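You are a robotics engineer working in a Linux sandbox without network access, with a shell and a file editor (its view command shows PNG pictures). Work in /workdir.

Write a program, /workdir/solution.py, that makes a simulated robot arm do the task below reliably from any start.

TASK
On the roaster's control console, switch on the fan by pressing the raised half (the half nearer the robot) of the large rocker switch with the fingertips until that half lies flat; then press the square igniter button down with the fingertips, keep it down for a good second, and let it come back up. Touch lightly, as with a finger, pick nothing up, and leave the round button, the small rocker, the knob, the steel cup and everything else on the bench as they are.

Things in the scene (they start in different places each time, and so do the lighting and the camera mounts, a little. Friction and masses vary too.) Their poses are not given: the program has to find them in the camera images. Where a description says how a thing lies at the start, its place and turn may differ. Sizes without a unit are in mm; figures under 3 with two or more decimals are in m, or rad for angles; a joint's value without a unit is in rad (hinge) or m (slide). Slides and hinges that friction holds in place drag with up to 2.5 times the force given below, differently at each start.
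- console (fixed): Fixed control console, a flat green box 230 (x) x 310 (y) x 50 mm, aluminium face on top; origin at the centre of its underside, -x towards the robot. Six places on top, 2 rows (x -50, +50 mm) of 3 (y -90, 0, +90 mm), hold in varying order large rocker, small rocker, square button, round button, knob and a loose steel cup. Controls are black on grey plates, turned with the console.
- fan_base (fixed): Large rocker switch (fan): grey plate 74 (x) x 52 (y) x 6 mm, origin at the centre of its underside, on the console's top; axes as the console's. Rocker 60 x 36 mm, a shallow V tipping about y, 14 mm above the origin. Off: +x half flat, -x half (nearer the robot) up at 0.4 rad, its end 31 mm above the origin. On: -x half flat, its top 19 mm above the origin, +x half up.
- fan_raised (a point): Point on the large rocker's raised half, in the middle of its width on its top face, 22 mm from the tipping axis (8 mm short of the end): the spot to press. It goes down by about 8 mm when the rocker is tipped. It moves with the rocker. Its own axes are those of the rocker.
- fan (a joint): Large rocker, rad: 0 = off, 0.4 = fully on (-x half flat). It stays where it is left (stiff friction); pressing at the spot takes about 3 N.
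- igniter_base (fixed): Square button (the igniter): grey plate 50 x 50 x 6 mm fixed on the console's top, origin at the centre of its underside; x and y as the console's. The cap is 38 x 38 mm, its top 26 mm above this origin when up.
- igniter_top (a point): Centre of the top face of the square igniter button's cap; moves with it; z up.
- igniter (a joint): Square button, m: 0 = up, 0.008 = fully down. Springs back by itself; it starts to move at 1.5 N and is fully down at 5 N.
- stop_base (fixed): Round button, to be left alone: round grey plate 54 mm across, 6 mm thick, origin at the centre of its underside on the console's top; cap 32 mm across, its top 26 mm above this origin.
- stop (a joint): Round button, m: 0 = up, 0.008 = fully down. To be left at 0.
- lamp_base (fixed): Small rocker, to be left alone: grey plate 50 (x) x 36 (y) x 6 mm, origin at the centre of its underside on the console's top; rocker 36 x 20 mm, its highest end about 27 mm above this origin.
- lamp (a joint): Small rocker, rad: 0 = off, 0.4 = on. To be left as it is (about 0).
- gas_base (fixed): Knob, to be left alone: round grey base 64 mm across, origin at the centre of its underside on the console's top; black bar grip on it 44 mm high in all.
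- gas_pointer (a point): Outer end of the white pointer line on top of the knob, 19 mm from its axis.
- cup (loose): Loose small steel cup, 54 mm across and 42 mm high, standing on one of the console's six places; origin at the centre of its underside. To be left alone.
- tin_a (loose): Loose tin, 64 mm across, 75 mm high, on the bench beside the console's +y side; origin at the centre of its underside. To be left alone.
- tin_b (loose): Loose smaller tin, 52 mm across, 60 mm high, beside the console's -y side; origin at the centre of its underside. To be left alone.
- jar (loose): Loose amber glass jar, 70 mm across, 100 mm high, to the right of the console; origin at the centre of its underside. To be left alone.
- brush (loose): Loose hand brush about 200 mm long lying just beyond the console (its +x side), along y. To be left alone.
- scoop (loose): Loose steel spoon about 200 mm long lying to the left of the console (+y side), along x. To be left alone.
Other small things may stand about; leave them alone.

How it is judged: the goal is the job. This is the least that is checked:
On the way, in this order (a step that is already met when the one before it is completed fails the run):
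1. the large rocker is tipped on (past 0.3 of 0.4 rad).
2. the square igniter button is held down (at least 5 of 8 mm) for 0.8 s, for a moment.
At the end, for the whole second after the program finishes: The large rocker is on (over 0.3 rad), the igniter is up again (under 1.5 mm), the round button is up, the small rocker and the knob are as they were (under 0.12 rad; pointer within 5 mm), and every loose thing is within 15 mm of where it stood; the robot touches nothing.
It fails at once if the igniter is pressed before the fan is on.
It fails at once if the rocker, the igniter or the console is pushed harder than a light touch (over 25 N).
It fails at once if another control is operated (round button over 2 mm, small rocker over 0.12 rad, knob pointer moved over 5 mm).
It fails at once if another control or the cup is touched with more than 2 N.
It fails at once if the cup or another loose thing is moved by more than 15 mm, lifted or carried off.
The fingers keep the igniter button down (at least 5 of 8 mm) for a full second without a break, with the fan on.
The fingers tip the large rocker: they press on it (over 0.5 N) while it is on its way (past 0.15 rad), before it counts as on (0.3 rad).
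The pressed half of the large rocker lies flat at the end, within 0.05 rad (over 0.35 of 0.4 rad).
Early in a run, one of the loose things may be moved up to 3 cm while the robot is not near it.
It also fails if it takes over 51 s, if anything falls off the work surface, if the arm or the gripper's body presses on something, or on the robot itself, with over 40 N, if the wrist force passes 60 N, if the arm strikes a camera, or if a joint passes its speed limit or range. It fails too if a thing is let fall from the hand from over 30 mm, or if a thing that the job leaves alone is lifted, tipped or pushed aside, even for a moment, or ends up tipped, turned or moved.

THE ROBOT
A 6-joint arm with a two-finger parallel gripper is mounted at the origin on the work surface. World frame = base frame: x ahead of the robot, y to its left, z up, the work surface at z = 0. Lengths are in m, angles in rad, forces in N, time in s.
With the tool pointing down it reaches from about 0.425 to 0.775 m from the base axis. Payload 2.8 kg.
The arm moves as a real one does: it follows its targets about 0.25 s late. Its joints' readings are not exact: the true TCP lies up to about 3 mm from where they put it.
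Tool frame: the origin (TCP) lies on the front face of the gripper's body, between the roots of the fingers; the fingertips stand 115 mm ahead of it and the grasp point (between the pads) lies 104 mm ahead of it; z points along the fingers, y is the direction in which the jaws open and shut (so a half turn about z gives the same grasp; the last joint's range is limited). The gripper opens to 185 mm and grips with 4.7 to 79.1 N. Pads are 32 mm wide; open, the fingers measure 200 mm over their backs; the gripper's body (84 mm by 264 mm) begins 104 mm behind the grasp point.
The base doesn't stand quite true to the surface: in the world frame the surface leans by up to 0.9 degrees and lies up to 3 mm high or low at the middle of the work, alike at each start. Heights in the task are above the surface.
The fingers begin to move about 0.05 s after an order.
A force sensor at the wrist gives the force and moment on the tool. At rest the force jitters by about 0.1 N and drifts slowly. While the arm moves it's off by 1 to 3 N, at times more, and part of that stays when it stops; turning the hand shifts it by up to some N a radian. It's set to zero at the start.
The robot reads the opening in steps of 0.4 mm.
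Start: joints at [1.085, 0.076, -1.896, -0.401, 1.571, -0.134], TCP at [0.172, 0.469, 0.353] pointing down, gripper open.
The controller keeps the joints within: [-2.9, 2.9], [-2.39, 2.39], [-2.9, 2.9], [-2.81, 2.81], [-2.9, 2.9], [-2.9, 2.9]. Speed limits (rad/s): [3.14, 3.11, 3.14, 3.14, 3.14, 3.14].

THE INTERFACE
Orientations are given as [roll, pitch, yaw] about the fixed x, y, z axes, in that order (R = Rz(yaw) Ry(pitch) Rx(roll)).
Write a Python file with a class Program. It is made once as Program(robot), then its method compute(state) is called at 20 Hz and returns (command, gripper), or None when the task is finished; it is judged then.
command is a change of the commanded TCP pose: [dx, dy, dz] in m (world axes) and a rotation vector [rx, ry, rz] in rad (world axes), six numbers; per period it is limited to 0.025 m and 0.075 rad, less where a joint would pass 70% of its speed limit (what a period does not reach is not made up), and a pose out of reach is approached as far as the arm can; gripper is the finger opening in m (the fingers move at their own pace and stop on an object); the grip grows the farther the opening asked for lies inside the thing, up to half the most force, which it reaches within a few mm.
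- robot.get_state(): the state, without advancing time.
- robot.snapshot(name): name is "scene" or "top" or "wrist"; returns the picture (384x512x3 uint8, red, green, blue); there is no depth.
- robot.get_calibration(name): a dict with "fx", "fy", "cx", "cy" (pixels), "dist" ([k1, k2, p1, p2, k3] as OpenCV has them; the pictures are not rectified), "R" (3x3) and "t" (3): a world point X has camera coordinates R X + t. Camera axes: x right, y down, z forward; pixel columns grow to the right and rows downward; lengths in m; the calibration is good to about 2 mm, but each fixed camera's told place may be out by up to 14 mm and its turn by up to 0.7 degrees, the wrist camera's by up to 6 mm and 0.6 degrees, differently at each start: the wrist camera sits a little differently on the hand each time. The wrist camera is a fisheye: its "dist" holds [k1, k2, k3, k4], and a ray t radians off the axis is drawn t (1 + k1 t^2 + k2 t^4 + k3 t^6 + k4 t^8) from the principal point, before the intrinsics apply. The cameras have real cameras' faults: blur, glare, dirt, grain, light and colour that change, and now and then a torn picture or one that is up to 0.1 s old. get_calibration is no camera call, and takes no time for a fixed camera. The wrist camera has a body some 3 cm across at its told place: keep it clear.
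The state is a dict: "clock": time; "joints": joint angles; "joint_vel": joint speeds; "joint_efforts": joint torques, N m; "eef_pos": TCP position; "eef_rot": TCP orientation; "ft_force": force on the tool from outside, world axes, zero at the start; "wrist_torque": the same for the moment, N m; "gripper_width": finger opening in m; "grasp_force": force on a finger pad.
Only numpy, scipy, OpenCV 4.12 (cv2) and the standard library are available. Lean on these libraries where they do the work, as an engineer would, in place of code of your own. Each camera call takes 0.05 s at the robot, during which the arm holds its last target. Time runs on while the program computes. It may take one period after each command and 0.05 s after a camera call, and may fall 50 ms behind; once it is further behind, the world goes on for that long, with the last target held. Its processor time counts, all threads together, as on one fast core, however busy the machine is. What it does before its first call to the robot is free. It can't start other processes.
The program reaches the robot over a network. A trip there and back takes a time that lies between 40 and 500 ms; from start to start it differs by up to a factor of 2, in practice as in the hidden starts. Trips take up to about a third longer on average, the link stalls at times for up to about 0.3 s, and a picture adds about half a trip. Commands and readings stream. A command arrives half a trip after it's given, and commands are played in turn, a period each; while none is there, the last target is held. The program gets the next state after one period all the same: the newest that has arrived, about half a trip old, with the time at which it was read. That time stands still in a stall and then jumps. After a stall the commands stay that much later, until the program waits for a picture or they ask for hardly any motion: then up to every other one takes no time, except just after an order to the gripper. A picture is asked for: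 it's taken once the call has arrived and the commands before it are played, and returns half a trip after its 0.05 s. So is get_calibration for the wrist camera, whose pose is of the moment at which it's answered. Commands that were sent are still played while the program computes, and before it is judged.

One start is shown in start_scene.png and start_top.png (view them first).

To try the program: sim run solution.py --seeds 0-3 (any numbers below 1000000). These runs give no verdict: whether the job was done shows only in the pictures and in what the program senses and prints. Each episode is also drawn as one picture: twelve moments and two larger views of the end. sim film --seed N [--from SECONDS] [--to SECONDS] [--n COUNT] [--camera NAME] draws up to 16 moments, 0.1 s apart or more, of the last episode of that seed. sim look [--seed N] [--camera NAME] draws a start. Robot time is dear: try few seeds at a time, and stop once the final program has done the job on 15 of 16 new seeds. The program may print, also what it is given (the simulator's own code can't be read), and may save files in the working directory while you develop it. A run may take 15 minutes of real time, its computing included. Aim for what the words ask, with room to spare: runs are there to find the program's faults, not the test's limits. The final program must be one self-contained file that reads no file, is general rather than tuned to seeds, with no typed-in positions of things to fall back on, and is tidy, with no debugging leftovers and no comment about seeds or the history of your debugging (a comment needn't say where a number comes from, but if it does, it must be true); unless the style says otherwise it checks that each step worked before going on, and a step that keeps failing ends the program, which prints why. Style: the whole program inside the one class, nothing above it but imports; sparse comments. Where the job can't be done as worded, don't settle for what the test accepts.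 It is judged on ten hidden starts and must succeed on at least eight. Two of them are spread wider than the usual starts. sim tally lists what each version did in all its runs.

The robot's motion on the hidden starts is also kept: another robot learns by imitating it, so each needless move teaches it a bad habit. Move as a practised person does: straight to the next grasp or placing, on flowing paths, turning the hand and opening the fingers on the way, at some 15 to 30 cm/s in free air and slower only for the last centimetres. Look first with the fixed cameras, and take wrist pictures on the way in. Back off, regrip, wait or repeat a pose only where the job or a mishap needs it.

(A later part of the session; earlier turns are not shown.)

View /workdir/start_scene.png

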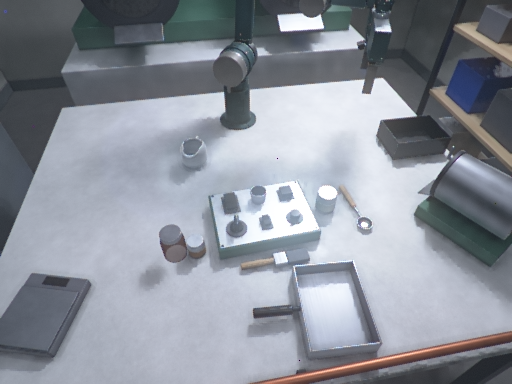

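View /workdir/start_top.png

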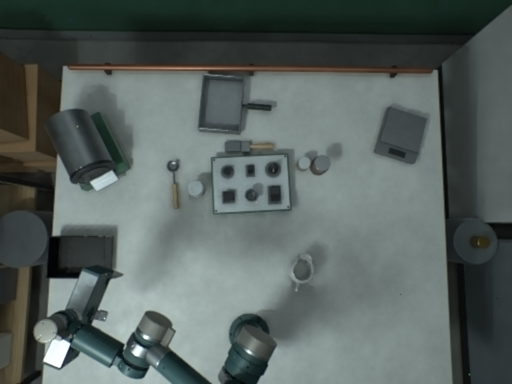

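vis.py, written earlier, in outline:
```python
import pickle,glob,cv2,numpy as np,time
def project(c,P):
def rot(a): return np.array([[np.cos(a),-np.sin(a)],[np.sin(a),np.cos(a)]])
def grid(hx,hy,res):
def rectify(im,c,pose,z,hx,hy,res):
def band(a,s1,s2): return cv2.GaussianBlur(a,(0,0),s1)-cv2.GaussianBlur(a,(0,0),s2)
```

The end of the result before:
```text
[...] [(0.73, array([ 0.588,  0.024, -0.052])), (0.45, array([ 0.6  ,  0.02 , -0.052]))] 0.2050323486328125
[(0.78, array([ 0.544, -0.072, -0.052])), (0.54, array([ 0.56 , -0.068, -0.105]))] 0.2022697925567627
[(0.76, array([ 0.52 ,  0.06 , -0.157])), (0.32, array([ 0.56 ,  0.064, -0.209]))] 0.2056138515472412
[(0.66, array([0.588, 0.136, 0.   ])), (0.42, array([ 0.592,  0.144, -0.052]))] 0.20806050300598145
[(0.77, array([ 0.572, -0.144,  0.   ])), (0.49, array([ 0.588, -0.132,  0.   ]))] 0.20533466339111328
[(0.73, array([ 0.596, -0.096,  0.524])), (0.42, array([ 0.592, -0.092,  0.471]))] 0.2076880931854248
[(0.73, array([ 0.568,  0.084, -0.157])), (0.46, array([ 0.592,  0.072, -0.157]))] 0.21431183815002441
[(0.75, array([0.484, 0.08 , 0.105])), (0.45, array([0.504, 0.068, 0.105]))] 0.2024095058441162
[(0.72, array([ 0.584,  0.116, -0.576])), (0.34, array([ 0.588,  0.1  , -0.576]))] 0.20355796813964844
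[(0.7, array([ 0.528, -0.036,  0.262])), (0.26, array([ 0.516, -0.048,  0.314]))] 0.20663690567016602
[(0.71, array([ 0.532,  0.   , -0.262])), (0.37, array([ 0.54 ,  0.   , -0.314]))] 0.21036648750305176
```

```bash
cd /workdir; cat > vis2.py <<'E'
from vis import *
from scipy.optimize import linear_sum_assignment
def box(x0,x1,w,z0,z1,zz=None):
    zz=z1 if zz is None else zz
    return np.array([[x,y,z] for y in(-w/2,w/2) for x,z in((x0,z0),(x1,z0),(x0,z1),(x1,zz))])*1e-3
def cyl(d,z0,z1):
    a=np.linspace(0,2*np.pi,32,endpoint=False)
    return np.vstack([np.c_[d/2*np.cos(a),d/2*np.sin(a),0*a+z] for z in(z0,z1)])*1e-3
PLATE,BLACK=-.6,-1.
M={'fan':[(box(-37,37,52,0,6),PLATE),(box(-28,0,36,10,31,19),BLACK),(box(0,30,36,6,19),BLACK)],
'igniter':[(box(-25,25,50,0,6),PLATE),(box(-19,19,38,6,26),BLACK)],
'stop':[(cyl(54,0,6),PLATE),(cyl(32,6,26),BLACK)],
'lamp':[(box(-25,25,36,0,6),PLATE),(box(-17,0,20,10,27,19),BLACK),(box(0,18,20,6,19),BLACK)],
'gas':[(cyl(64,0,6),PLATE),(cyl(40,6,22),BLACK)],
'cup':[(cyl(54,0,42),-.4)]}
def templ(kind,eye,h,res):
    n=int(round(h/res)); T=np.zeros((2*n+1,2*n+1),np.uint8)
    for V,s in M[kind]:
        q=eye[:2]+(V[:,:2]-eye[:2])*(eye[2]/(eye[2]-V[:,2:]))
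        hull=cv2.convexHull(np.round((q[:,::-1]/res+n)*16).astype(np.int32))
        cv2.fillConvexPoly(T,hull,int(-255*s),cv2.LINE_AA,4)
    return -T.astype('f4')/255
def scores(im,c,pose,res=.002,slack=.012,s1=1,s2=6):
    L=np.log(cv2.cvtColor(im,cv2.COLOR_RGB2GRAY).astype('f4')+8)
    eye=-c['R'].T@c['t']; S=np.zeros((6,6)); O=np.zeros((6,6,2));h=.044
    for i,p in enumerate(PL):
        w=pose[:2]+rot(pose[2])@p
        A=band(rectify(L,c,np.r_[w,pose[2]],.05,h+slack,h+slack,res),s1*.5,s2)
        e=np.r_[(eye[:2]-w)@rot(pose[2]),eye[2]-.05]
        for j,k in enumerate(M):
            R=cv2.matchTemplate(A,band(templ(k,e,h,res),s1,s2),cv2.TM_CCOEFF_NORMED)
            ij=np.array(np.unravel_index(R.argmax(),R.shape)); S[i,j]=R.max(); O[i,j]=(ij-(R.shape[0]-1)/2)*res
    return S,O
def assign(S):
    r,c=linear_sum_assignment(-S); tot=S[r,c].sum(); m=[]
    for j in(0,1):
        Z=S.copy(); Z[np.where(c==j)[0][0],j]=-9; a,b=linear_sum_assignment(-Z); m.append(tot-Z[a,b].sum())
    return c,np.round(m,2)
if __name__=='__main__':
    K=list(M)
    for f in sorted(glob.glob('data/p_*.pkl')):
        d=pickle.load(open(f,'rb')); pose=find(d['top'],d['top_cal'])[1]
        S,O=scores(d['top'],d['top_cal'],pose,s2=3); c,m=assign(S)
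        S2,O2=scores(d['scene'],d['scene_cal'],pose,slack=.03,s2=3); c2,m2=assign(S2)
        print([K[j] for j in c],m,S[range(6),c].round(2),(c==c2).all(),m2,assign(S+S2)[1])
        print('    ',(O[range(6),c]*1e3).round().tolist())
E
python3 vis2.py
```

```text
['stop', 'fan', 'gas', 'cup', 'igniter', 'lamp'] [0.33 0.26] [0.72 0.72 0.66 0.34 0.75 0.75] True [0.13 0.13] [0.5  0.52]
     [[-4.0, 4.0], [-2.0, 4.0], [2.0, 4.0], [4.0, -4.0], [-2.0, 0.0], [0.0, 0.0]]
['stop', 'cup', 'gas', 'igniter', 'fan', 'lamp'] [0.42 0.35] [0.68 0.31 0.62 0.85 0.72 0.79] False [0.07 0.1 ] [0.36 0.32]
     [[-2.0, 2.0], [2.0, -4.0], [2.0, 0.0], [-2.0, -2.0], [0.0, -2.0], [0.0, -4.0]]
['fan', 'gas', 'igniter', 'stop', 'lamp', 'cup'] [0.5  0.43] [0.7  0.38 0.78 0.58 0.67 0.31] False [0.09 0.1 ] [0.39 0.28]
     [[0.0, 0.0], [0.0, 2.0], [-2.0, 0.0], [0.0, 2.0], [0.0, 0.0], [2.0, -6.0]]
['stop', 'lamp', 'fan', 'igniter', 'cup', 'gas'] [0.38 0.29] [0.57 0.7  0.7  0.71 0.3  0.38] False [0.02 0.02] [0.42 0.2 ]
     [[0.0, 0.0], [2.0, 0.0], [2.0, 0.0], [0.0, 0.0], [4.0, -10.0], [4.0, 0.0]]
['fan', 'stop', 'cup', 'lamp', 'gas', 'igniter'] [0.36 0.36] [0.69 0.62 0.34 0.65 0.5  0.84] True [0.12 0.12] [0.53 0.53]
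     [[-4.0, 2.0], [-2.0, 0.0], [2.0, 10.0], [-6.0, 0.0], [-4.0, 0.0], [-2.0, -4.0]]
['lamp', 'fan', 'igniter', 'stop', 'cup', 'gas'] [0.31 0.31] [0.77 0.72 0.8  0.73 0.32 0.44] True [0.02 0.02] [0.42 0.42]
     [[-2.0, 4.0], [-2.0, 2.0], [-4.0, 0.0], [-2.0, 4.0], [8.0, 0.0], [-2.0, 2.0]]
['gas', 'cup', 'fan', 'lamp', 'igniter', 'stop'] [0.2 0.4] [0.53 0.3  0.69 0.73 0.79 0.65] True [0.04 0.04] [0.51 0.51]
     [[-2.0, 0.0], [-10.0, 8.0], [0.0, 2.0], [-2.0, 0.0], [-2.0, 0.0], [0.0, 0.0]]
['igniter', 'stop', 'gas', 'fan', 'cup', 'lamp'] [0.4  0.35] [0.81 0.63 0.41 0.69 0.36 0.72] False [0.05 0.07] [0.37 0.37]
     [[-2.0, 2.0], [0.0, 2.0], [0.0, 0.0], [-2.0, 0.0], [8.0, 8.0], [0.0, 0.0]]
['igniter', 'cup', 'lamp', 'gas', 'stop', 'fan'] [0.37 0.33] [0.83 0.45 0.67 0.55 0.71 0.61] True [0.23 0.25] [0.64 0.64]
     [[-4.0, 2.0], [-8.0, 4.0], [0.0, 2.0], [0.0, 2.0], [0.0, 2.0], [0.0, 0.0]]
['cup', 'igniter', 'stop', 'gas', 'fan', 'lamp'] [0.4  0.33] [0.37 0.78 0.74 0.54 0.73 0.75] False [0.21 0.19] [0.6 0.5]
     [[6.0, -8.0], [0.0, 2.0], [4.0, 2.0], [0.0, 0.0], [0.0, 0.0], [2.0, 0.0]]
['gas', 'igniter', 'stop', 'lamp', 'cup', 'fan'] [0.4  0.32] [0.39 0.72 0.63 0.6  0.35 0.62] False [0.02 0.13] [0.38 0.55]
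     [[0.0, 4.0], [2.0, 4.0], [4.0, 4.0], [0.0, 0.0], [2.0, -10.0], [4.0, 0.0]]
['gas', 'lamp', 'igniter', 'cup', 'stop', 'fan'] [0.46 0.45] [0.53 0.79 0.81 0.31 0.64 0.72] True [0.09 0.09] [0.55 0.55]
     [[4.0, -2.0], [2.0, 0.0], [0.0, -2.0], [2.0, 10.0], [2.0, 0.0], [0.0, 0.0]]
['gas', 'lamp', 'cup', 'stop', 'igniter', 'fan'] [0.41 0.37] [0.57 0.83 0.32 0.7  0.82 0.78] False [0.12 0.12] [0.52 0.59]
     [[0.0, 0.0], [0.0, 0.0], [6.0, 10.0], [0.0, 2.0], [2.0, 2.0], [0.0, 0.0]]
['gas', 'fan', 'igniter', 'lamp', 'stop', 'cup'] [0.51 0.46] [0.68 0.76 0.88 0.78 0.73 0.39] False [0.09 0.09] [0.6 0.6]
     [[0.0, 0.0], [0.0, 0.0], [0.0, 0.0], [2.0, 2.0], [0.0, 2.0], [4.0, -4.0]]
['gas', 'stop', 'fan', 'lamp', 'igniter', 'cup'] [0.44 0.43] [0.5  0.66 0.71 0.78 0.81 0.4 ] False [0.02 0.02] [0.3  0.22]
     [[2.0, -2.0], [0.0, -4.0], [-2.0, -2.0], [2.0, -2.0], [0.0, 0.0], [-8.0, 2.0]]
['lamp', 'igniter', 'fan', 'cup', 'gas', 'stop'] [0.44 0.47] [0.72 0.87 0.7  0.42 0.55 0.63] False [0.17 0.17] [0.65 0.66]
     [[0.0, 2.0], [2.0, 2.0], [4.0, 2.0], [-4.0, 4.0], [6.0, 0.0], [6.0, 0.0]]
```

```bash
cd /workdir; (sed '/^if __name__/,$d' vis.py; sed '/^if __name__/,$d;/^from vis/d' vis2.py; cat <<'E'
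from scipy.spatial.transform import Rotation as Ro
class Program:
    def __init__(s,r): s.r=r; s.g=s.run(); s.log=[]; s.D={'pics':[]}; s.tag=''
    def compute(s,st):
        s.st=st
        c=next(s.g,None)
        if c is None:
            s.D['log']=s.log; pickle.dump(s.D,open('data/e_%d.pkl'%(time.time()*1000),'wb')); return None
        s.log.append((s.tag,s.p.copy(),st)); return c,0.
    def step(s,p,R=None):
        R=s.R if R is None else R
        c=np.r_[p-s.p,(R*s.R.inv()).as_rotvec()]; s.p=p.copy(); s.R=R; return c
    def move(s,p,R,T):
        p0,R0=s.p,s.R; rv=(R*R0.inv()).as_rotvec(); n=int(T*20)
        for i in range(1,n+1):
            u=i/n; u=u**3*(10-15*u+6*u*u); yield s.step(p0+(p-p0)*u,Ro.from_rotvec(rv*u)*R0)
    def wait(s,n):
        for i in range(n): yield np.zeros(6)
    def pic(s):
        a=s.r.get_state(); im=s.r.snapshot('wrist'); b=s.r.get_state(); c=s.r.get_calibration('wrist'); e=s.r.get_state()
        s.D['pics'].append((im,c,a,b,e)); return im,c
    def press(s,name):
        yield from s.wait(10); f0=s.st['ft_force'][2]; s.tag=name; z0=s.p[2]
        while s.st['ft_force'][2]-f0<9 and z0-s.p[2]<.035: yield s.step(s.p-[0,0,.00015])
        s.tag=name+'_hold'; yield from s.wait(25); s.tag='up'
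        yield from s.move(s.p+[0,0,.06],s.R,1.)
    def run(s):
        s.p=s.st['eef_pos'].copy(); s.R=Ro.from_euler('xyz',s.st['eef_rot'])
        im=s.r.snapshot('top'); c=s.r.get_calibration('top'); s.D['top']=im; s.D['top_cal']=c
        s.pic()
        pose=find(im,c)[1]; S,O=scores(im,c,pose,s2=3); a,m=assign(S); i,j=[np.where(a==k)[0][0] for k in(0,1)]
        s.D['pose']=pose; s.D['a']=a
        R=Ro.from_euler('xyz',[np.pi,0,pose[2]+np.pi/2]); Q=rot(pose[2])
        spot=pose[:2]+Q@(PL[i]+[-.021,0])
        yield from s.move(np.r_[spot,.081+.115+.1],R,3.); s.pic(); yield from s.wait(8); s.pic()
        yield from s.move(np.r_[spot,.081+.115+.05],R,.8); yield from s.wait(8); im,c=s.pic()
        S,O=scores(im,c,pose,res=.001,slack=.035,s2=5); print(a,assign(S),S.round(2),O[range(6),a])
        spot=pose[:2]+Q@(PL[i]+O[i,0]+[-.021,0]); ig=pose[:2]+Q@(PL[j]+O[i,0])
        yield from s.move(np.r_[spot,.081+.115+.012],R,1); yield from s.wait(8); s.pic()
        yield from s.press('fan')
        yield from s.move(np.r_[ig,.076+.115+.05],R,1.2); yield from s.wait(8); s.pic()
        yield from s.move(np.r_[ig,.076+.115+.012],R,1.)
        yield from s.press('ign'); yield from s.wait(8); s.pic()
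E
) > explore.py; sim run explore.py --seeds 12-12
```

```text
seed 12: ran (35.83 s, 0.17 s of it while the program computed)
  peaks (forces smoothed over 0.04 s; joint_speed as a share of its limit): {'wrist_N': 28.91, 'joint_speed': 0.23}
  printed:
    [4 3 1 5 2 0] (array([5, 3, 1, 4, 2, 0]), array([0.1 , 0.13])) [[0.24 0.19 0.13 0.18 0.13 0.16]
     [0.28 0.29 0.19 0.29 0.17 0.14]
     [0.47 0.73 0.41 0.54 0.26 0.17]
     [0.25 0.22 0.12 0.21 0.13 0.14]
     [0.23 0.21 0.23 0.16 0.18 0.21]
     [0.52 0.57 0.29 0.41 0.25 0.18]] [[ 0.014  0.023]
     [ 0.004  0.013]
     [ 0.001 -0.007]
     [-0.019 -0.007]
     [ 0.001 -0.009]
     [-0.001 -0.005]]
seed 12 drawn, picture: /workdir/pics/film_17_12.png
1 run
```

```bash
cd /workdir; cat > a.py <<'E'
import pickle,glob,cv2,numpy as np
from scipy.spatial.transform import Rotation as Ro
np.set_printoptions(precision=4,suppress=True,linewidth=200)
D=pickle.load(open(sorted(glob.glob('data/e_*'))[-1],'rb'))
L=[p[0] for p in D['pics']]; L+= [L[0]*0]*(8-len(L))
cv2.imwrite('w.png',np.vstack([np.hstack(L[i:i+3]) for i in (1,4)])[...,::-1])
for im,c,a,b,e in D['pics']:
    Rt=Ro.from_euler('xyz',e['eef_rot']).as_matrix()
    print(a['clock'],b['clock'],e['clock'],Rt.T@(-c['R'].T@c['t']-e['eef_pos']),Ro.from_matrix(Rt.T@c['R'].T).as_rotvec(),a['eef_pos'],b['eef_pos'],e['gripper_width'])
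for i,(t,p,st) in enumerate(D['log']):
    if (t and t!='up' and i%3==0) or i%8==0: print(t,round(st['clock'],2),p,(st['eef_pos']-p)*1e3,st['ft_force'].round(2),st['gripper_width'])
E
python3 a.py
```

View /workdir/w.png

View /workdir/pics/film_17_12.png

```text
0.1083 0.2333 0.2833 [ 0.0811  0.0142 -0.095 ] [-0.1978 -0.1952  1.5619] [0.1722 0.4691 0.3527] [0.1722 0.4691 0.3527] 0.184626
3.4 3.6833 3.7417 [ 0.0811  0.0141 -0.095 ] [-0.1977 -0.1952  1.562 ] [0.598  0.1776 0.2985] [0.6088 0.1701 0.2971] 0.000351
4.1417 4.275 4.3333 [ 0.0811  0.0142 -0.095 ] [-0.1977 -0.1952  1.5619] [0.6107 0.1687 0.2969] [0.6108 0.1687 0.2968] 0.000351
5.5333 5.675 5.7167 [ 0.0811  0.0142 -0.095 ] [-0.1977 -0.1952  1.5619] [0.611  0.1686 0.2478] [0.6109 0.1686 0.2473] 0.000351
7.175 7.3083 7.3667 [ 0.0811  0.0142 -0.095 ] [-0.1978 -0.1952  1.5619] [0.6092 0.1639 0.2093] [0.6091 0.1639 0.2091] 0.000351
21.4167 21.5833 21.6417 [ 0.0811  0.0142 -0.095 ] [-0.1977 -0.1952  1.5619] [0.5318 0.1759 0.2417] [0.5313 0.1761 0.2417] 0.000351
34.2917 34.4583 34.5083 [ 0.0811  0.0142 -0.095 ] [-0.1977 -0.1952  1.5619] [0.5308 0.1761 0.2369] [0.5309 0.1761 0.2377] 0.000351
 0.0 [0.1722 0.4691 0.3527] [-0.0198  0.0136  0.0026] [0. 0. 0.] 0.184626
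 0.8 [0.1838 0.4611 0.3512] [-11.6317   7.9095   1.9156] [-0.55  0.24  0.04] 0.136188
 1.2 [0.2343 0.4265 0.3447] [-43.6686  30.4614   6.6162] [-0.71  0.68 -0.1 ] 0.061074
 1.6 [0.3242 0.3649 0.3331] [-76.387   53.6575  10.978 ] [-1.49 -1.   -0.45] 0.000702
 2.0 [0.4323 0.2907 0.3191] [-92.9191  64.0348  14.1679] [0.18 0.35 0.08] 0.000351
 2.4 [0.5292 0.2242 0.3065] [-84.6483  57.3477  11.4864] [ 1.15 -0.78 -1.15] 0.000351
 2.7 [0.5906 0.1822 0.2986] [-73.7507  50.1376  11.3524] [-0.13  0.79 -1.06] 0.000351
 3.2 [0.6102 0.1687 0.2961] [-29.0904  20.2079   5.4382] [-0.03 -0.59  0.16] 0.000351
 3.94 [0.6107 0.1684 0.296 ] [-0.2443  0.5837  0.9527] [-0.2   0.23 -0.07] 0.000351
 4.53 [0.6107 0.1684 0.287 ] [0.1147 0.2545 9.7737] [-0.28  0.18 -0.03] 0.000351
 4.93 [0.6107 0.1684 0.2484] [ 0.9388  0.3865 32.492 ] [0.16 0.53 0.07] 0.000351
 5.33 [0.6107 0.1684 0.246 ] [0.043  0.2411 3.6157] [-0.28  0.02 -0.36] 0.000351
 5.97 [0.6105 0.1679 0.2421] [0.3379 0.7565 4.8425] [-0.08  0.04  0.14] 0.000351
 6.38 [0.6094 0.1647 0.2169] [ 1.2581  2.8331 21.9261] [-0.03 -0.08  0.12] 0.000351
 6.78 [0.609  0.1636 0.208 ] [0.338  1.0546 7.2449] [-0.06  0.13  0.55] 0.000351
 7.17 [0.609  0.1636 0.208 ] [0.2072 0.3141 1.3391] [-0.13  0.04  0.21] 0.000351
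 7.77 [0.609  0.1636 0.208 ] [0.1325 0.2491 0.8061] [-0.04  0.01  0.22] 0.000351
fan 7.97 [0.609  0.1636 0.2075] [0.1272 0.2436 1.2417] [-0.04  0.07  0.28] 0.000351
fan 8.12 [0.609  0.1636 0.2071] [0.0955 0.2359 1.5763] [-0.13  0.04  0.33] 0.000351
fan 8.17 [0.609  0.1636 0.2069] [0.1014 0.2344 1.6475] [-0.05  0.15  0.2 ] 0.000351
fan 8.27 [0.609  0.1636 0.2066] [0.1509 0.2447 1.7844] [ 0.09 -0.01  0.19] 0.000351
fan 8.42 [0.609  0.1636 0.2062] [0.1301 0.2389 1.7904] [-0.11  0.03  0.27] 0.000351
fan 8.57 [0.609  0.1636 0.2057] [0.126  0.2363 1.7969] [-0.12  0.09  0.13] 0.000351
fan 8.72 [0.609  0.1636 0.2053] [0.1261 0.2434 1.8075] [-0.11  0.13  0.14] 0.000351
fan 8.87 [0.609  0.1636 0.2048] [0.1259 0.2409 1.8085] [-0.17  0.07  0.12] 0.000351
fan 8.97 [0.609  0.1636 0.2045] [0.1241 0.2418 1.803 ] [-0.23  0.09  0.22] 0.000351
fan 9.02 [0.609  0.1636 0.2044] [0.125  0.2443 1.8106] [-0.09  0.12  0.4 ] 0.000351
fan 9.17 [0.609  0.1636 0.2039] [0.1254 0.2398 1.8115] [-0.06  0.03  0.21] 0.000351
fan 9.32 [0.609  0.1636 0.2035] [0.1253 0.238  1.8108] [-0.05 -0.02  0.34] 0.000351
fan 9.37 [0.609  0.1636 0.2033] [0.1244 0.2428 1.8113] [-0.18  0.13  0.09] 0.000351
fan 9.47 [0.609  0.1636 0.203 ] [0.1215 0.2439 1.8061] [-0.15  0.06  0.36] 0.000351
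fan 9.62 [0.609  0.1636 0.2026] [0.1251 0.2456 1.8142] [ 0.08 -0.03  0.31] 0.000351
fan 9.77 [0.609  0.1636 0.2021] [0.1256 0.2415 1.8069] [-0.13  0.    0.16] 0.000351
fan 9.92 [0.609  0.1636 0.2017] [0.1219 0.2406 1.8047] [-0.19 -0.05  0.24] 0.000351
fan 10.07 [0.609  0.1636 0.2012] [0.1219 0.2399 1.8101] [-0.23 -0.09  0.16] 0.000351
fan 10.16 [0.609  0.1636 0.2009] [0.125  0.2412 1.838 ] [-0.08  0.17  0.23] 0.000351
fan 10.22 [0.609  0.1636 0.2008] [0.1195 0.2436 1.8037] [-0.04  0.08  0.06] 0.000351
fan 10.37 [0.609  0.1636 0.2003] [0.1239 0.2393 1.8117] [-0.05 -0.03  0.15] 0.000351
fan 10.52 [0.609  0.1636 0.1999] [0.1233 0.2381 1.8103] [-0.22  0.08  0.1 ] 0.000351
fan 10.56 [0.609  0.1636 0.1997] [0.1241 0.2418 1.8362] [-0.08  0.06  0.26] 0.000351
fan 10.67 [0.609  0.1636 0.1994] [0.1238 0.242  1.8102] [-0.11 -0.    0.26] 0.000351
fan 10.82 [0.609  0.1636 0.199 ] [0.1229 0.2444 1.8088] [-0.04 -0.13  0.26] 0.000351
fan 10.97 [0.609  0.1636 0.1985] [0.1272 0.2423 1.8189] [-0.14 -0.05  0.26] 0.000351
fan 11.12 [0.609  0.1636 0.1981] [0.1255 0.2469 1.8165] [-0.04 -0.04  0.27] 0.000351
fan 11.27 [0.609  0.1636 0.1976] [0.1257 0.2405 1.8129] [-0.23 -0.01  0.16] 0.000351
fan 11.37 [0.609  0.1636 0.1973] [0.1246 0.2389 1.8138] [-0.34  0.04  0.18] 0.000351
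fan 11.42 [0.609  0.1636 0.1972] [0.1231 0.2416 1.8093] [-0.29 -0.03  0.16] 0.000351
fan 11.57 [0.609  0.1636 0.1967] [0.1257 0.24   1.8115] [-0.14 -0.14  0.28] 0.000351
fan 11.72 [0.609  0.1636 0.1963] [0.1229 0.2502 1.8155] [-0.16  0.11  0.36] 0.000351
fan 11.77 [0.609  0.1636 0.1961] [0.1238 0.2462 1.8145] [-0.21  0.03  0.23] 0.000351
fan 11.87 [0.609  0.1636 0.1958] [0.1235 0.2407 1.8147] [-0.14  0.06  0.08] 0.000351
fan 12.02 [0.609  0.1636 0.1954] [0.1248 0.2381 1.8126] [-0.01 -0.04  0.25] 0.000351
fan 12.17 [0.609  0.1636 0.1949] [0.1211 0.2388 1.8053] [-0.03  0.11  0.31] 0.000351
fan 12.32 [0.609  0.1636 0.1945] [0.1241 0.2412 1.8101] [-0.17  0.04  0.28] 0.000351
fan 12.47 [0.609  0.1636 0.194 ] [0.1273 0.2401 1.8165] [-0.23  0.22  0.29] 0.000351
fan 12.57 [0.609  0.1636 0.1937] [0.1217 0.2407 1.806 ] [-0.13  0.1   0.19] 0.000351
fan 12.62 [0.609  0.1636 0.1936] [0.1205 0.2433 1.8054] [-0.27  0.13  0.18] 0.000351
fan 12.77 [0.609  0.1636 0.1931] [0.1248 0.2405 1.815 ] [-0.19  0.19  0.28] 0.000351
fan 12.88 [0.609  0.1636 0.1927] [0.1172 0.2406 1.9287] [-0.18  0.23  0.31] 0.000351
fan 12.97 [0.609  0.1636 0.1925] [0.122  0.2411 1.8094] [-0.14  0.14  0.01] 0.000351
fan 13.07 [0.609  0.1636 0.1922] [0.1167 0.2409 1.8298] [-0.07  0.27  0.1 ] 0.000351
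fan 13.22 [0.609  0.1636 0.1918] [0.1285 0.2371 1.9686] [-0.33  0.14  0.16] 0.000351
fan 13.37 [0.609  0.1636 0.1913] [0.1268 0.2421 2.0281] [-0.14  0.22  0.22] 0.000351
fan 13.52 [0.609  0.1636 0.1909] [0.122  0.2386 2.0277] [-0.32  0.03  0.17] 0.000351
fan 13.67 [0.609  0.1636 0.1904] [0.1213 0.2417 2.031 ] [-0.36  0.03  0.19] 0.000351
fan 13.77 [0.609  0.1636 0.1901] [0.1211 0.2386 2.0324] [-0.4   0.03  0.22] 0.000351
fan 13.82 [0.609  0.1636 0.19  ] [0.1257 0.2393 2.0425] [-0.27  0.13  0.58] 0.000351
fan 13.97 [0.609  0.1636 0.1895] [0.1881 0.2534 2.2708] [-2.57 -0.26  3.81] 0.000351
fan 14.12 [0.609  0.1636 0.1891] [0.1354 0.2619 2.4229] [-5.51 -0.23  6.68] 0.000351
fan 14.17 [0.609  0.1636 0.1889] [0.0671 0.2651 2.373 ] [-6.35  0.07  6.96] 0.000351
fan 14.27 [0.609  0.1636 0.1886] [-0.0178  0.2888  2.2854] [-6.05 -0.14  6.57] 0.000351
fan 14.42 [0.609  0.1636 0.1882] [-0.023   0.2918  2.2573] [-6.22  0.35  6.51] 0.000351
fan 14.57 [0.609  0.1636 0.1877] [-0.0396  0.3124  2.2237] [-6.17  0.2   6.44] 0.000351
fan 14.72 [0.609  0.1636 0.1873] [-0.0182  0.3159  2.2258] [-5.05  0.57  5.69] 0.000351
fan 14.87 [0.609  0.1636 0.1868] [-0.0167  0.3268  2.2103] [-5.83  0.57  6.12] 0.000351
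fan 14.97 [0.609  0.1636 0.1865] [-0.0164  0.3273  2.1969] [-5.65  0.37  5.77] 0.000351
fan 15.02 [0.609  0.1636 0.1864] [-0.0183  0.3206  2.1882] [-5.09  0.31  5.28] 0.000351
fan 15.17 [0.609  0.1636 0.1859] [-0.0132  0.3233  2.1806] [-5.24  0.73  5.21] 0.000351
fan 15.32 [0.609  0.1636 0.1855] [-0.0122  0.3242  2.167 ] [-5.09  0.54  5.36] 0.000351
fan 15.37 [0.609  0.1636 0.1853] [0.012  0.3235 2.1711] [-4.77  0.4   5.02] 0.000351
fan 15.47 [0.609  0.1636 0.185 ] [0.0477 0.3273 2.1286] [-4.85  0.61  5.18] 0.000351
fan 15.62 [0.609  0.1636 0.1846] [0.0696 0.3287 2.0426] [-4.48  0.49  4.65] 0.000351
fan 15.77 [0.609  0.1636 0.1841] [0.0799 0.3311 2.0115] [-4.67  0.6   4.5 ] 0.000351
fan 15.91 [0.609  0.1636 0.1837] [0.0935 0.3299 2.0355] [-4.48  0.56  4.49] 0.000351
fan 16.07 [0.609  0.1636 0.1832] [0.1025 0.3311 2.0161] [-4.28  0.38  4.24] 0.000351
fan 16.17 [0.609  0.1636 0.1829] [0.1045 0.3325 2.0232] [-4.07  0.5   4.17] 0.000351
fan 16.22 [0.609  0.1636 0.1828] [0.1056 0.3325 2.0209] [-4.21  0.44  4.56] 0.000351
fan 16.37 [0.609  0.1636 0.1823] [0.109  0.3302 2.0281] [-3.84  0.46  4.06] 0.000351
fan 16.52 [0.609  0.1636 0.1819] [0.1041 0.3291 2.0234] [-4.12  0.42  4.09] 0.000351
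fan 16.57 [0.609  0.1636 0.1817] [0.1058 0.3266 2.0187] [-3.76  0.54  4.07] 0.000351
fan 16.67 [0.609  0.1636 0.1814] [0.1068 0.3266 2.03  ] [-3.8   0.53  4.04] 0.000351
fan 16.82 [0.609  0.1636 0.181 ] [0.106  0.3284 2.0253] [-3.79  0.32  4.1 ] 0.000351
fan 16.97 [0.609  0.1636 0.1805] [0.1048 0.3282 2.0277] [-3.84  0.41  4.06] 0.000351
fan 17.12 [0.609  0.1636 0.1801] [0.1023 0.3273 2.0273] [-3.76  0.34  3.89] 0.000351
fan 17.27 [0.609  0.1636 0.1796] [0.1239 0.3247 2.0543] [-3.46  0.2   3.71] 0.000351
fan 17.37 [0.609  0.1636 0.1793] [0.1173 0.325  2.0746] [-4.62  0.12  4.92] 0.000351
fan 17.42 [0.609  0.1636 0.1792] [0.1099 0.3277 2.1156] [-5.63  0.01  5.87] 0.000351
fan_hold 17.57 [0.609  0.1636 0.1789] [0.1094 0.3349 2.2337] [-9.65 -0.44 10.77] 0.000351
fan_hold 17.72 [0.609  0.1636 0.1789] [0.0945 0.3374 2.1619] [-14.12  -1.36  15.8 ] 0.000351
fan_hold 17.77 [0.609  0.1636 0.1789] [0.0891 0.334  2.1358] [-15.59  -1.49  17.57] 0.000351
fan_hold 17.87 [0.609  0.1636 0.1789] [0.0838 0.3329 2.1154] [-17.67  -1.8   19.89] 0.000351
fan_hold 18.02 [0.609  0.1636 0.1789] [0.0685 0.3332 2.0905] [-18.91  -2.02  21.25] 0.000351
fan_hold 18.17 [0.609  0.1636 0.1789] [0.0656 0.334  2.0906] [-19.2   -1.96  21.67] 0.000351
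fan_hold 18.32 [0.609  0.1636 0.1789] [0.0653 0.3364 2.0899] [-19.25  -2.05  21.76] 0.000351
fan_hold 18.47 [0.609  0.1636 0.1789] [0.0621 0.3358 2.0861] [-19.43  -2.04  21.81] 0.000351
fan_hold 18.57 [0.609  0.1636 0.1789] [0.0655 0.3393 2.0937] [-19.45  -2.07  21.83] 0.000351
fan_hold 18.62 [0.609  0.1636 0.1789] [0.0654 0.3351 2.0885] [-19.42  -2.06  21.82] 0.000351
fan_hold 18.77 [0.609  0.1636 0.1789] [0.0638 0.3348 2.0871] [-19.5   -2.04  21.73] 0.000351
up 18.97 [0.609  0.1636 0.1824] [ 0.0643  0.3343 -1.3895] [-19.4   -2.04  21.82] 0.000351
up 19.37 [0.609  0.1636 0.2199] [ -1.8168  -0.0092 -38.1144] [-0.33 -0.14 -1.15] 0.000351
up 19.77 [0.609  0.1636 0.2389] [  0.3867   0.2691 -15.8808] [ 0.   -0.78  0.13] 0.000351
up 20.17 [0.5926 0.1662 0.2393] [16.2136 -2.415  -0.7031] [-0.18  0.06  0.04] 0.000351
up 20.57 [0.5473 0.1733 0.2406] [40.8435 -8.0306 -0.2709] [0.27 0.07 0.43] 0.000351
up 20.96 [0.5309 0.1759 0.241 ] [16.4816 -3.6363  0.7247] [-0.    0.38  0.42] 0.000351
up 21.36 [0.5309 0.1759 0.241 ] [ 1.2176 -0.0932  0.733 ] [-0.34  0.23  0.43] 0.000351
up 21.99 [0.5309 0.1759 0.2289] [ 0.2283  0.2442 12.9404] [-0.19  0.19  0.36] 0.000351
up 22.39 [0.5309 0.1759 0.2052] [ 0.1797  0.2603 20.2598] [-0.37  0.1   0.18] 0.000351
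up 22.78 [0.5309 0.1759 0.203 ] [0.0156 0.2262 3.0689] [-0.46 -0.01  0.05] 0.000351
ign 23.19 [0.5309 0.1759 0.2027] [0.1719 0.2553 1.3819] [-0.4   0.04  0.29] 0.000351
ign 23.34 [0.5309 0.1759 0.2022] [0.1611 0.2533 1.6704] [-0.29 -0.15  0.35] 0.000351
ign 23.48 [0.5309 0.1759 0.2018] [0.1449 0.25   1.8202] [-0.26 -0.05  0.13] 0.000351
ign 23.59 [0.5309 0.1759 0.2015] [0.1274 0.2412 1.7987] [-0.31 -0.02  0.13] 0.000351
ign 23.64 [0.5309 0.1759 0.2013] [0.1212 0.2507 1.8013] [-0.17 -0.1   0.11] 0.000351
ign 23.79 [0.5309 0.1759 0.2009] [0.1202 0.2452 1.8052] [-0.22 -0.05  0.26] 0.000351
ign 23.94 [0.5309 0.1759 0.2004] [0.1184 0.2457 1.8094] [-0.13  0.19  0.21] 0.000351
ign 23.99 [0.5309 0.1759 0.2003] [0.1159 0.2472 1.8069] [-0.24  0.01  0.18] 0.000351
ign 24.09 [0.5309 0.1759 0.2   ] [0.1173 0.2443 1.8118] [-0.17  0.09  0.11] 0.000351
ign 24.24 [0.5309 0.1759 0.1995] [0.1172 0.2459 1.8124] [-0.31  0.04  0.18] 0.000351
ign 24.39 [0.5309 0.1759 0.1991] [0.1137 0.2474 1.8069] [-0.26 -0.02  0.33] 0.000351
ign 24.54 [0.5309 0.1759 0.1986] [0.1181 0.2435 1.817 ] [-0.2   0.13  0.27] 0.000351
ign 24.69 [0.5309 0.1759 0.1982] [0.117  0.249  1.8139] [ 0.01 -0.15  0.43] 0.000351
ign 24.79 [0.5309 0.1759 0.1979] [0.116  0.2461 1.8083] [-0.09  0.22  0.52] 0.000351
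ign 24.84 [0.5309 0.1759 0.1977] [0.1145 0.2471 1.8106] [-0.2   0.16  0.37] 0.000351
ign 24.98 [0.5309 0.1759 0.1973] [0.1149 0.2424 1.8365] [-0.18  0.17  0.23] 0.000351
ign 25.14 [0.5309 0.1759 0.1968] [0.119  0.2439 1.8152] [-0.25  0.1   0.28] 0.000351
ign 25.19 [0.5309 0.1759 0.1967] [0.1132 0.2458 1.8071] [-0.11  0.21  0.11] 0.000351
ign 25.29 [0.5309 0.1759 0.1964] [0.1124 0.2438 1.8103] [-0.13 -0.06  0.24] 0.000351
ign 25.44 [0.5309 0.1759 0.1959] [0.1153 0.2425 1.8097] [-0.35 -0.05  0.24] 0.000351
ign 25.59 [0.5309 0.1759 0.1955] [0.1189 0.2438 1.8118] [-0.15 -0.02  0.38] 0.000351
ign 25.74 [0.5309 0.1759 0.195 ] [0.1168 0.2452 1.8152] [-0.28  0.12  0.13] 0.000351
ign 25.89 [0.5309 0.1759 0.1946] [0.1126 0.2486 1.8074] [-0.43  0.25  0.21] 0.000351
ign 25.99 [0.5309 0.1759 0.1943] [0.1181 0.2449 1.8169] [-0.3   0.14  0.15] 0.000351
ign 26.04 [0.5309 0.1759 0.1941] [0.1147 0.2487 1.8113] [-0.39  0.18  0.18] 0.000351
ign 26.19 [0.5309 0.1759 0.1937] [0.1184 0.2443 1.8174] [-0.04  0.08  0.33] 0.000351
ign 26.34 [0.5309 0.1759 0.1932] [0.1157 0.2439 1.8095] [-0.41  0.06  0.25] 0.000351
ign 26.39 [0.5309 0.1759 0.1931] [0.1116 0.2471 1.8101] [-0.34  0.12  0.2 ] 0.000351
ign 26.49 [0.5309 0.1759 0.1928] [0.1144 0.2479 1.8133] [-0.33  0.1   0.34] 0.000351
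ign 26.64 [0.5309 0.1759 0.1923] [0.1122 0.2435 1.806 ] [-0.18 -0.01  0.46] 0.000351
ign 26.79 [0.5309 0.1759 0.1919] [0.1136 0.2499 1.8134] [-0.16 -0.09  0.32] 0.000351
ign 26.94 [0.5309 0.1759 0.1914] [0.1159 0.2422 1.8123] [-0.13  0.02  0.46] 0.000351
ign 27.09 [0.5309 0.1759 0.191 ] [0.1176 0.2446 1.8175] [-0.06  0.12  0.29] 0.000351
ign 27.19 [0.5309 0.1759 0.1907] [0.1163 0.2466 1.8163] [-0.38  0.14  0.38] 0.000351
ign 27.24 [0.5309 0.1759 0.1905] [0.1152 0.2405 1.8072] [-0.25  0.07  0.29] 0.000351
ign 27.39 [0.5309 0.1759 0.1901] [0.1156 0.2443 1.8112] [-0.06  0.1   0.24] 0.000351
ign 27.54 [0.5309 0.1759 0.1896] [0.1109 0.2455 1.8047] [-0.2   0.02  0.24] 0.000351
ign 27.59 [0.5309 0.1759 0.1895] [0.1136 0.2432 1.8091] [-0.37  0.15  0.25] 0.000351
ign 27.69 [0.5309 0.1759 0.1892] [0.1141 0.2445 1.8102] [-0.32  0.13  0.29] 0.000351
ign 27.84 [0.5309 0.1759 0.1887] [0.1149 0.2449 1.8143] [-0.25  0.14  0.21] 0.000351
ign 27.95 [0.5309 0.1759 0.1883] [0.1169 0.2422 1.9397] [-0.31  0.08  0.23] 0.000351
ign 28.14 [0.5309 0.1759 0.1878] [0.1119 0.241  1.8273] [-0.21  0.12  0.37] 0.000351
ign 28.29 [0.5309 0.1759 0.1874] [0.1193 0.2446 1.907 ] [-0.2  -0.02  0.4 ] 0.000351
ign 28.39 [0.5309 0.1759 0.1871] [0.1181 0.2482 1.9307] [-0.2   0.04  0.3 ] 0.000351
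ign 28.44 [0.5309 0.1759 0.1869] [0.1147 0.2442 1.9295] [-0.19 -0.02  0.46] 0.000351
ign 28.59 [0.5309 0.1759 0.1865] [0.1148 0.2475 1.9361] [-0.15  0.04  0.36] 0.000351
ign 28.74 [0.5309 0.1759 0.186 ] [0.1093 0.2481 1.9307] [-0.11  0.1   0.26] 0.000351
ign 28.79 [0.5309 0.1759 0.1859] [0.1139 0.2443 1.9334] [-0.11  0.03  0.41] 0.000351
ign 28.89 [0.5309 0.1759 0.1856] [0.1439 0.2458 2.0072] [-1.26 -0.25  1.83] 0.000351
ign 29.04 [0.5309 0.1759 0.1851] [0.1405 0.2459 2.0384] [-1.09 -0.35  1.92] 0.000351
ign 29.19 [0.5309 0.1759 0.1847] [0.1415 0.242  2.0079] [-1.24 -0.55  2.07] 0.000351
ign 29.34 [0.5309 0.1759 0.1842] [0.1479 0.2404 2.0029] [-1.06 -0.47  2.27] 0.000351
ign 29.49 [0.5309 0.1759 0.1838] [0.1512 0.2392 2.0015] [-1.29 -0.57  2.42] 0.000351
ign 29.59 [0.5309 0.1759 0.1835] [0.1496 0.2423 2.0002] [-1.22 -0.48  2.57] 0.000351
ign 29.64 [0.5309 0.1759 0.1833] [0.1541 0.24   2.0066] [-1.35 -0.7   2.49] 0.000351
ign 29.79 [0.5309 0.1759 0.1829] [0.158  0.2335 2.0085] [-1.16 -0.86  2.75] 0.000351
ign 29.94 [0.5309 0.1759 0.1824] [0.1545 0.2358 2.0061] [-1.24 -0.94  2.99] 0.000351
ign 29.99 [0.5309 0.1759 0.1823] [0.1575 0.2285 2.0079] [-1.16 -0.96  2.98] 0.000351
ign 30.07 [0.5309 0.1759 0.182 ] [0.1596 0.2331 2.0869] [-1.25 -0.93  3.08] 0.000351
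ign 30.23 [0.5309 0.1759 0.1815] [0.1579 0.23   2.0325] [-1.29 -1.    3.15] 0.000351
ign 30.39 [0.5309 0.1759 0.1811] [0.1617 0.2329 2.0138] [-1.35 -1.27  3.44] 0.000351
ign 30.54 [0.5309 0.1759 0.1806] [0.1637 0.2261 2.0136] [-1.42 -1.34  3.61] 0.000351
ign 30.69 [0.5309 0.1759 0.1802] [0.1625 0.2252 2.0126] [-1.26 -1.28  3.84] 0.000351
ign 30.79 [0.5309 0.1759 0.1799] [0.166  0.2205 2.0106] [-1.39 -1.4   4.07] 0.000351
ign 30.84 [0.5309 0.1759 0.1797] [0.1635 0.225  2.0126] [-1.16 -1.16  4.11] 0.000351
ign 30.99 [0.5309 0.1759 0.1793] [0.1629 0.2198 2.0098] [-1.46 -1.39  4.29] 0.000351
ign 31.14 [0.5309 0.1759 0.1788] [0.1721 0.215  2.0213] [-1.28 -1.59  4.62] 0.000351
ign 31.19 [0.5309 0.1759 0.1787] [0.1691 0.2184 2.0152] [-1.23 -1.39  4.67] 0.000351
ign 31.29 [0.5309 0.1759 0.1784] [0.1681 0.2153 2.0147] [-1.26 -1.59  4.75] 0.000351
ign 31.42 [0.5309 0.1759 0.1779] [0.1699 0.213  2.0927] [-1.18 -1.82  5.04] 0.000351
ign 31.59 [0.5309 0.1759 0.1775] [0.1948 0.2107 2.0704] [-2.7  -2.4   7.68] 0.000351
ign_hold 31.74 [0.5309 0.1759 0.1775] [0.2245 0.2094 1.9764] [-6.3  -3.55 12.38] 0.000351
ign_hold 31.89 [0.5309 0.1759 0.1775] [0.2423 0.2068 1.8791] [-10.08  -4.45  17.42] 0.000351
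ign_hold 31.99 [0.5309 0.1759 0.1775] [0.2401 0.2048 1.8518] [-11.15  -4.84  19.09] 0.000351
ign_hold 32.04 [0.5309 0.1759 0.1775] [0.2385 0.2068 1.8436] [-11.44  -4.96  19.45] 0.000351
ign_hold 32.19 [0.5309 0.1759 0.1775] [0.2371 0.2026 1.8364] [-12.03  -5.05  20.05] 0.000351
ign_hold 32.34 [0.5309 0.1759 0.1775] [0.2364 0.2051 1.8309] [-12.19  -5.05  20.18] 0.000351
ign_hold 32.39 [0.5309 0.1759 0.1775] [0.2351 0.2052 1.8307] [-12.25  -5.05  20.24] 0.000351
ign_hold 32.49 [0.5309 0.1759 0.1775] [0.2366 0.2109 1.8341] [-12.13  -5.12  20.2 ] 0.000351
ign_hold 32.58 [0.5309 0.1759 0.1775] [0.2369 0.2024 1.8315] [-12.22  -5.08  20.16] 0.000351
ign_hold 32.79 [0.5309 0.1759 0.1775] [0.2347 0.2045 1.8277] [-12.24  -5.18  20.35] 0.000351
up 33.19 [0.5309 0.1759 0.1916] [  0.2339   0.203  -12.2834] [-12.2   -5.16  20.27] 0.000351
up 33.59 [0.5309 0.1759 0.2313] [ -1.862   -0.1512 -38.316 ] [-0.66  0.39 -0.94] 0.000351
up 33.99 [0.5309 0.1759 0.2375] [-0.4166  0.1374 -7.6352] [-0.19  0.51  0.54] 0.000351
```

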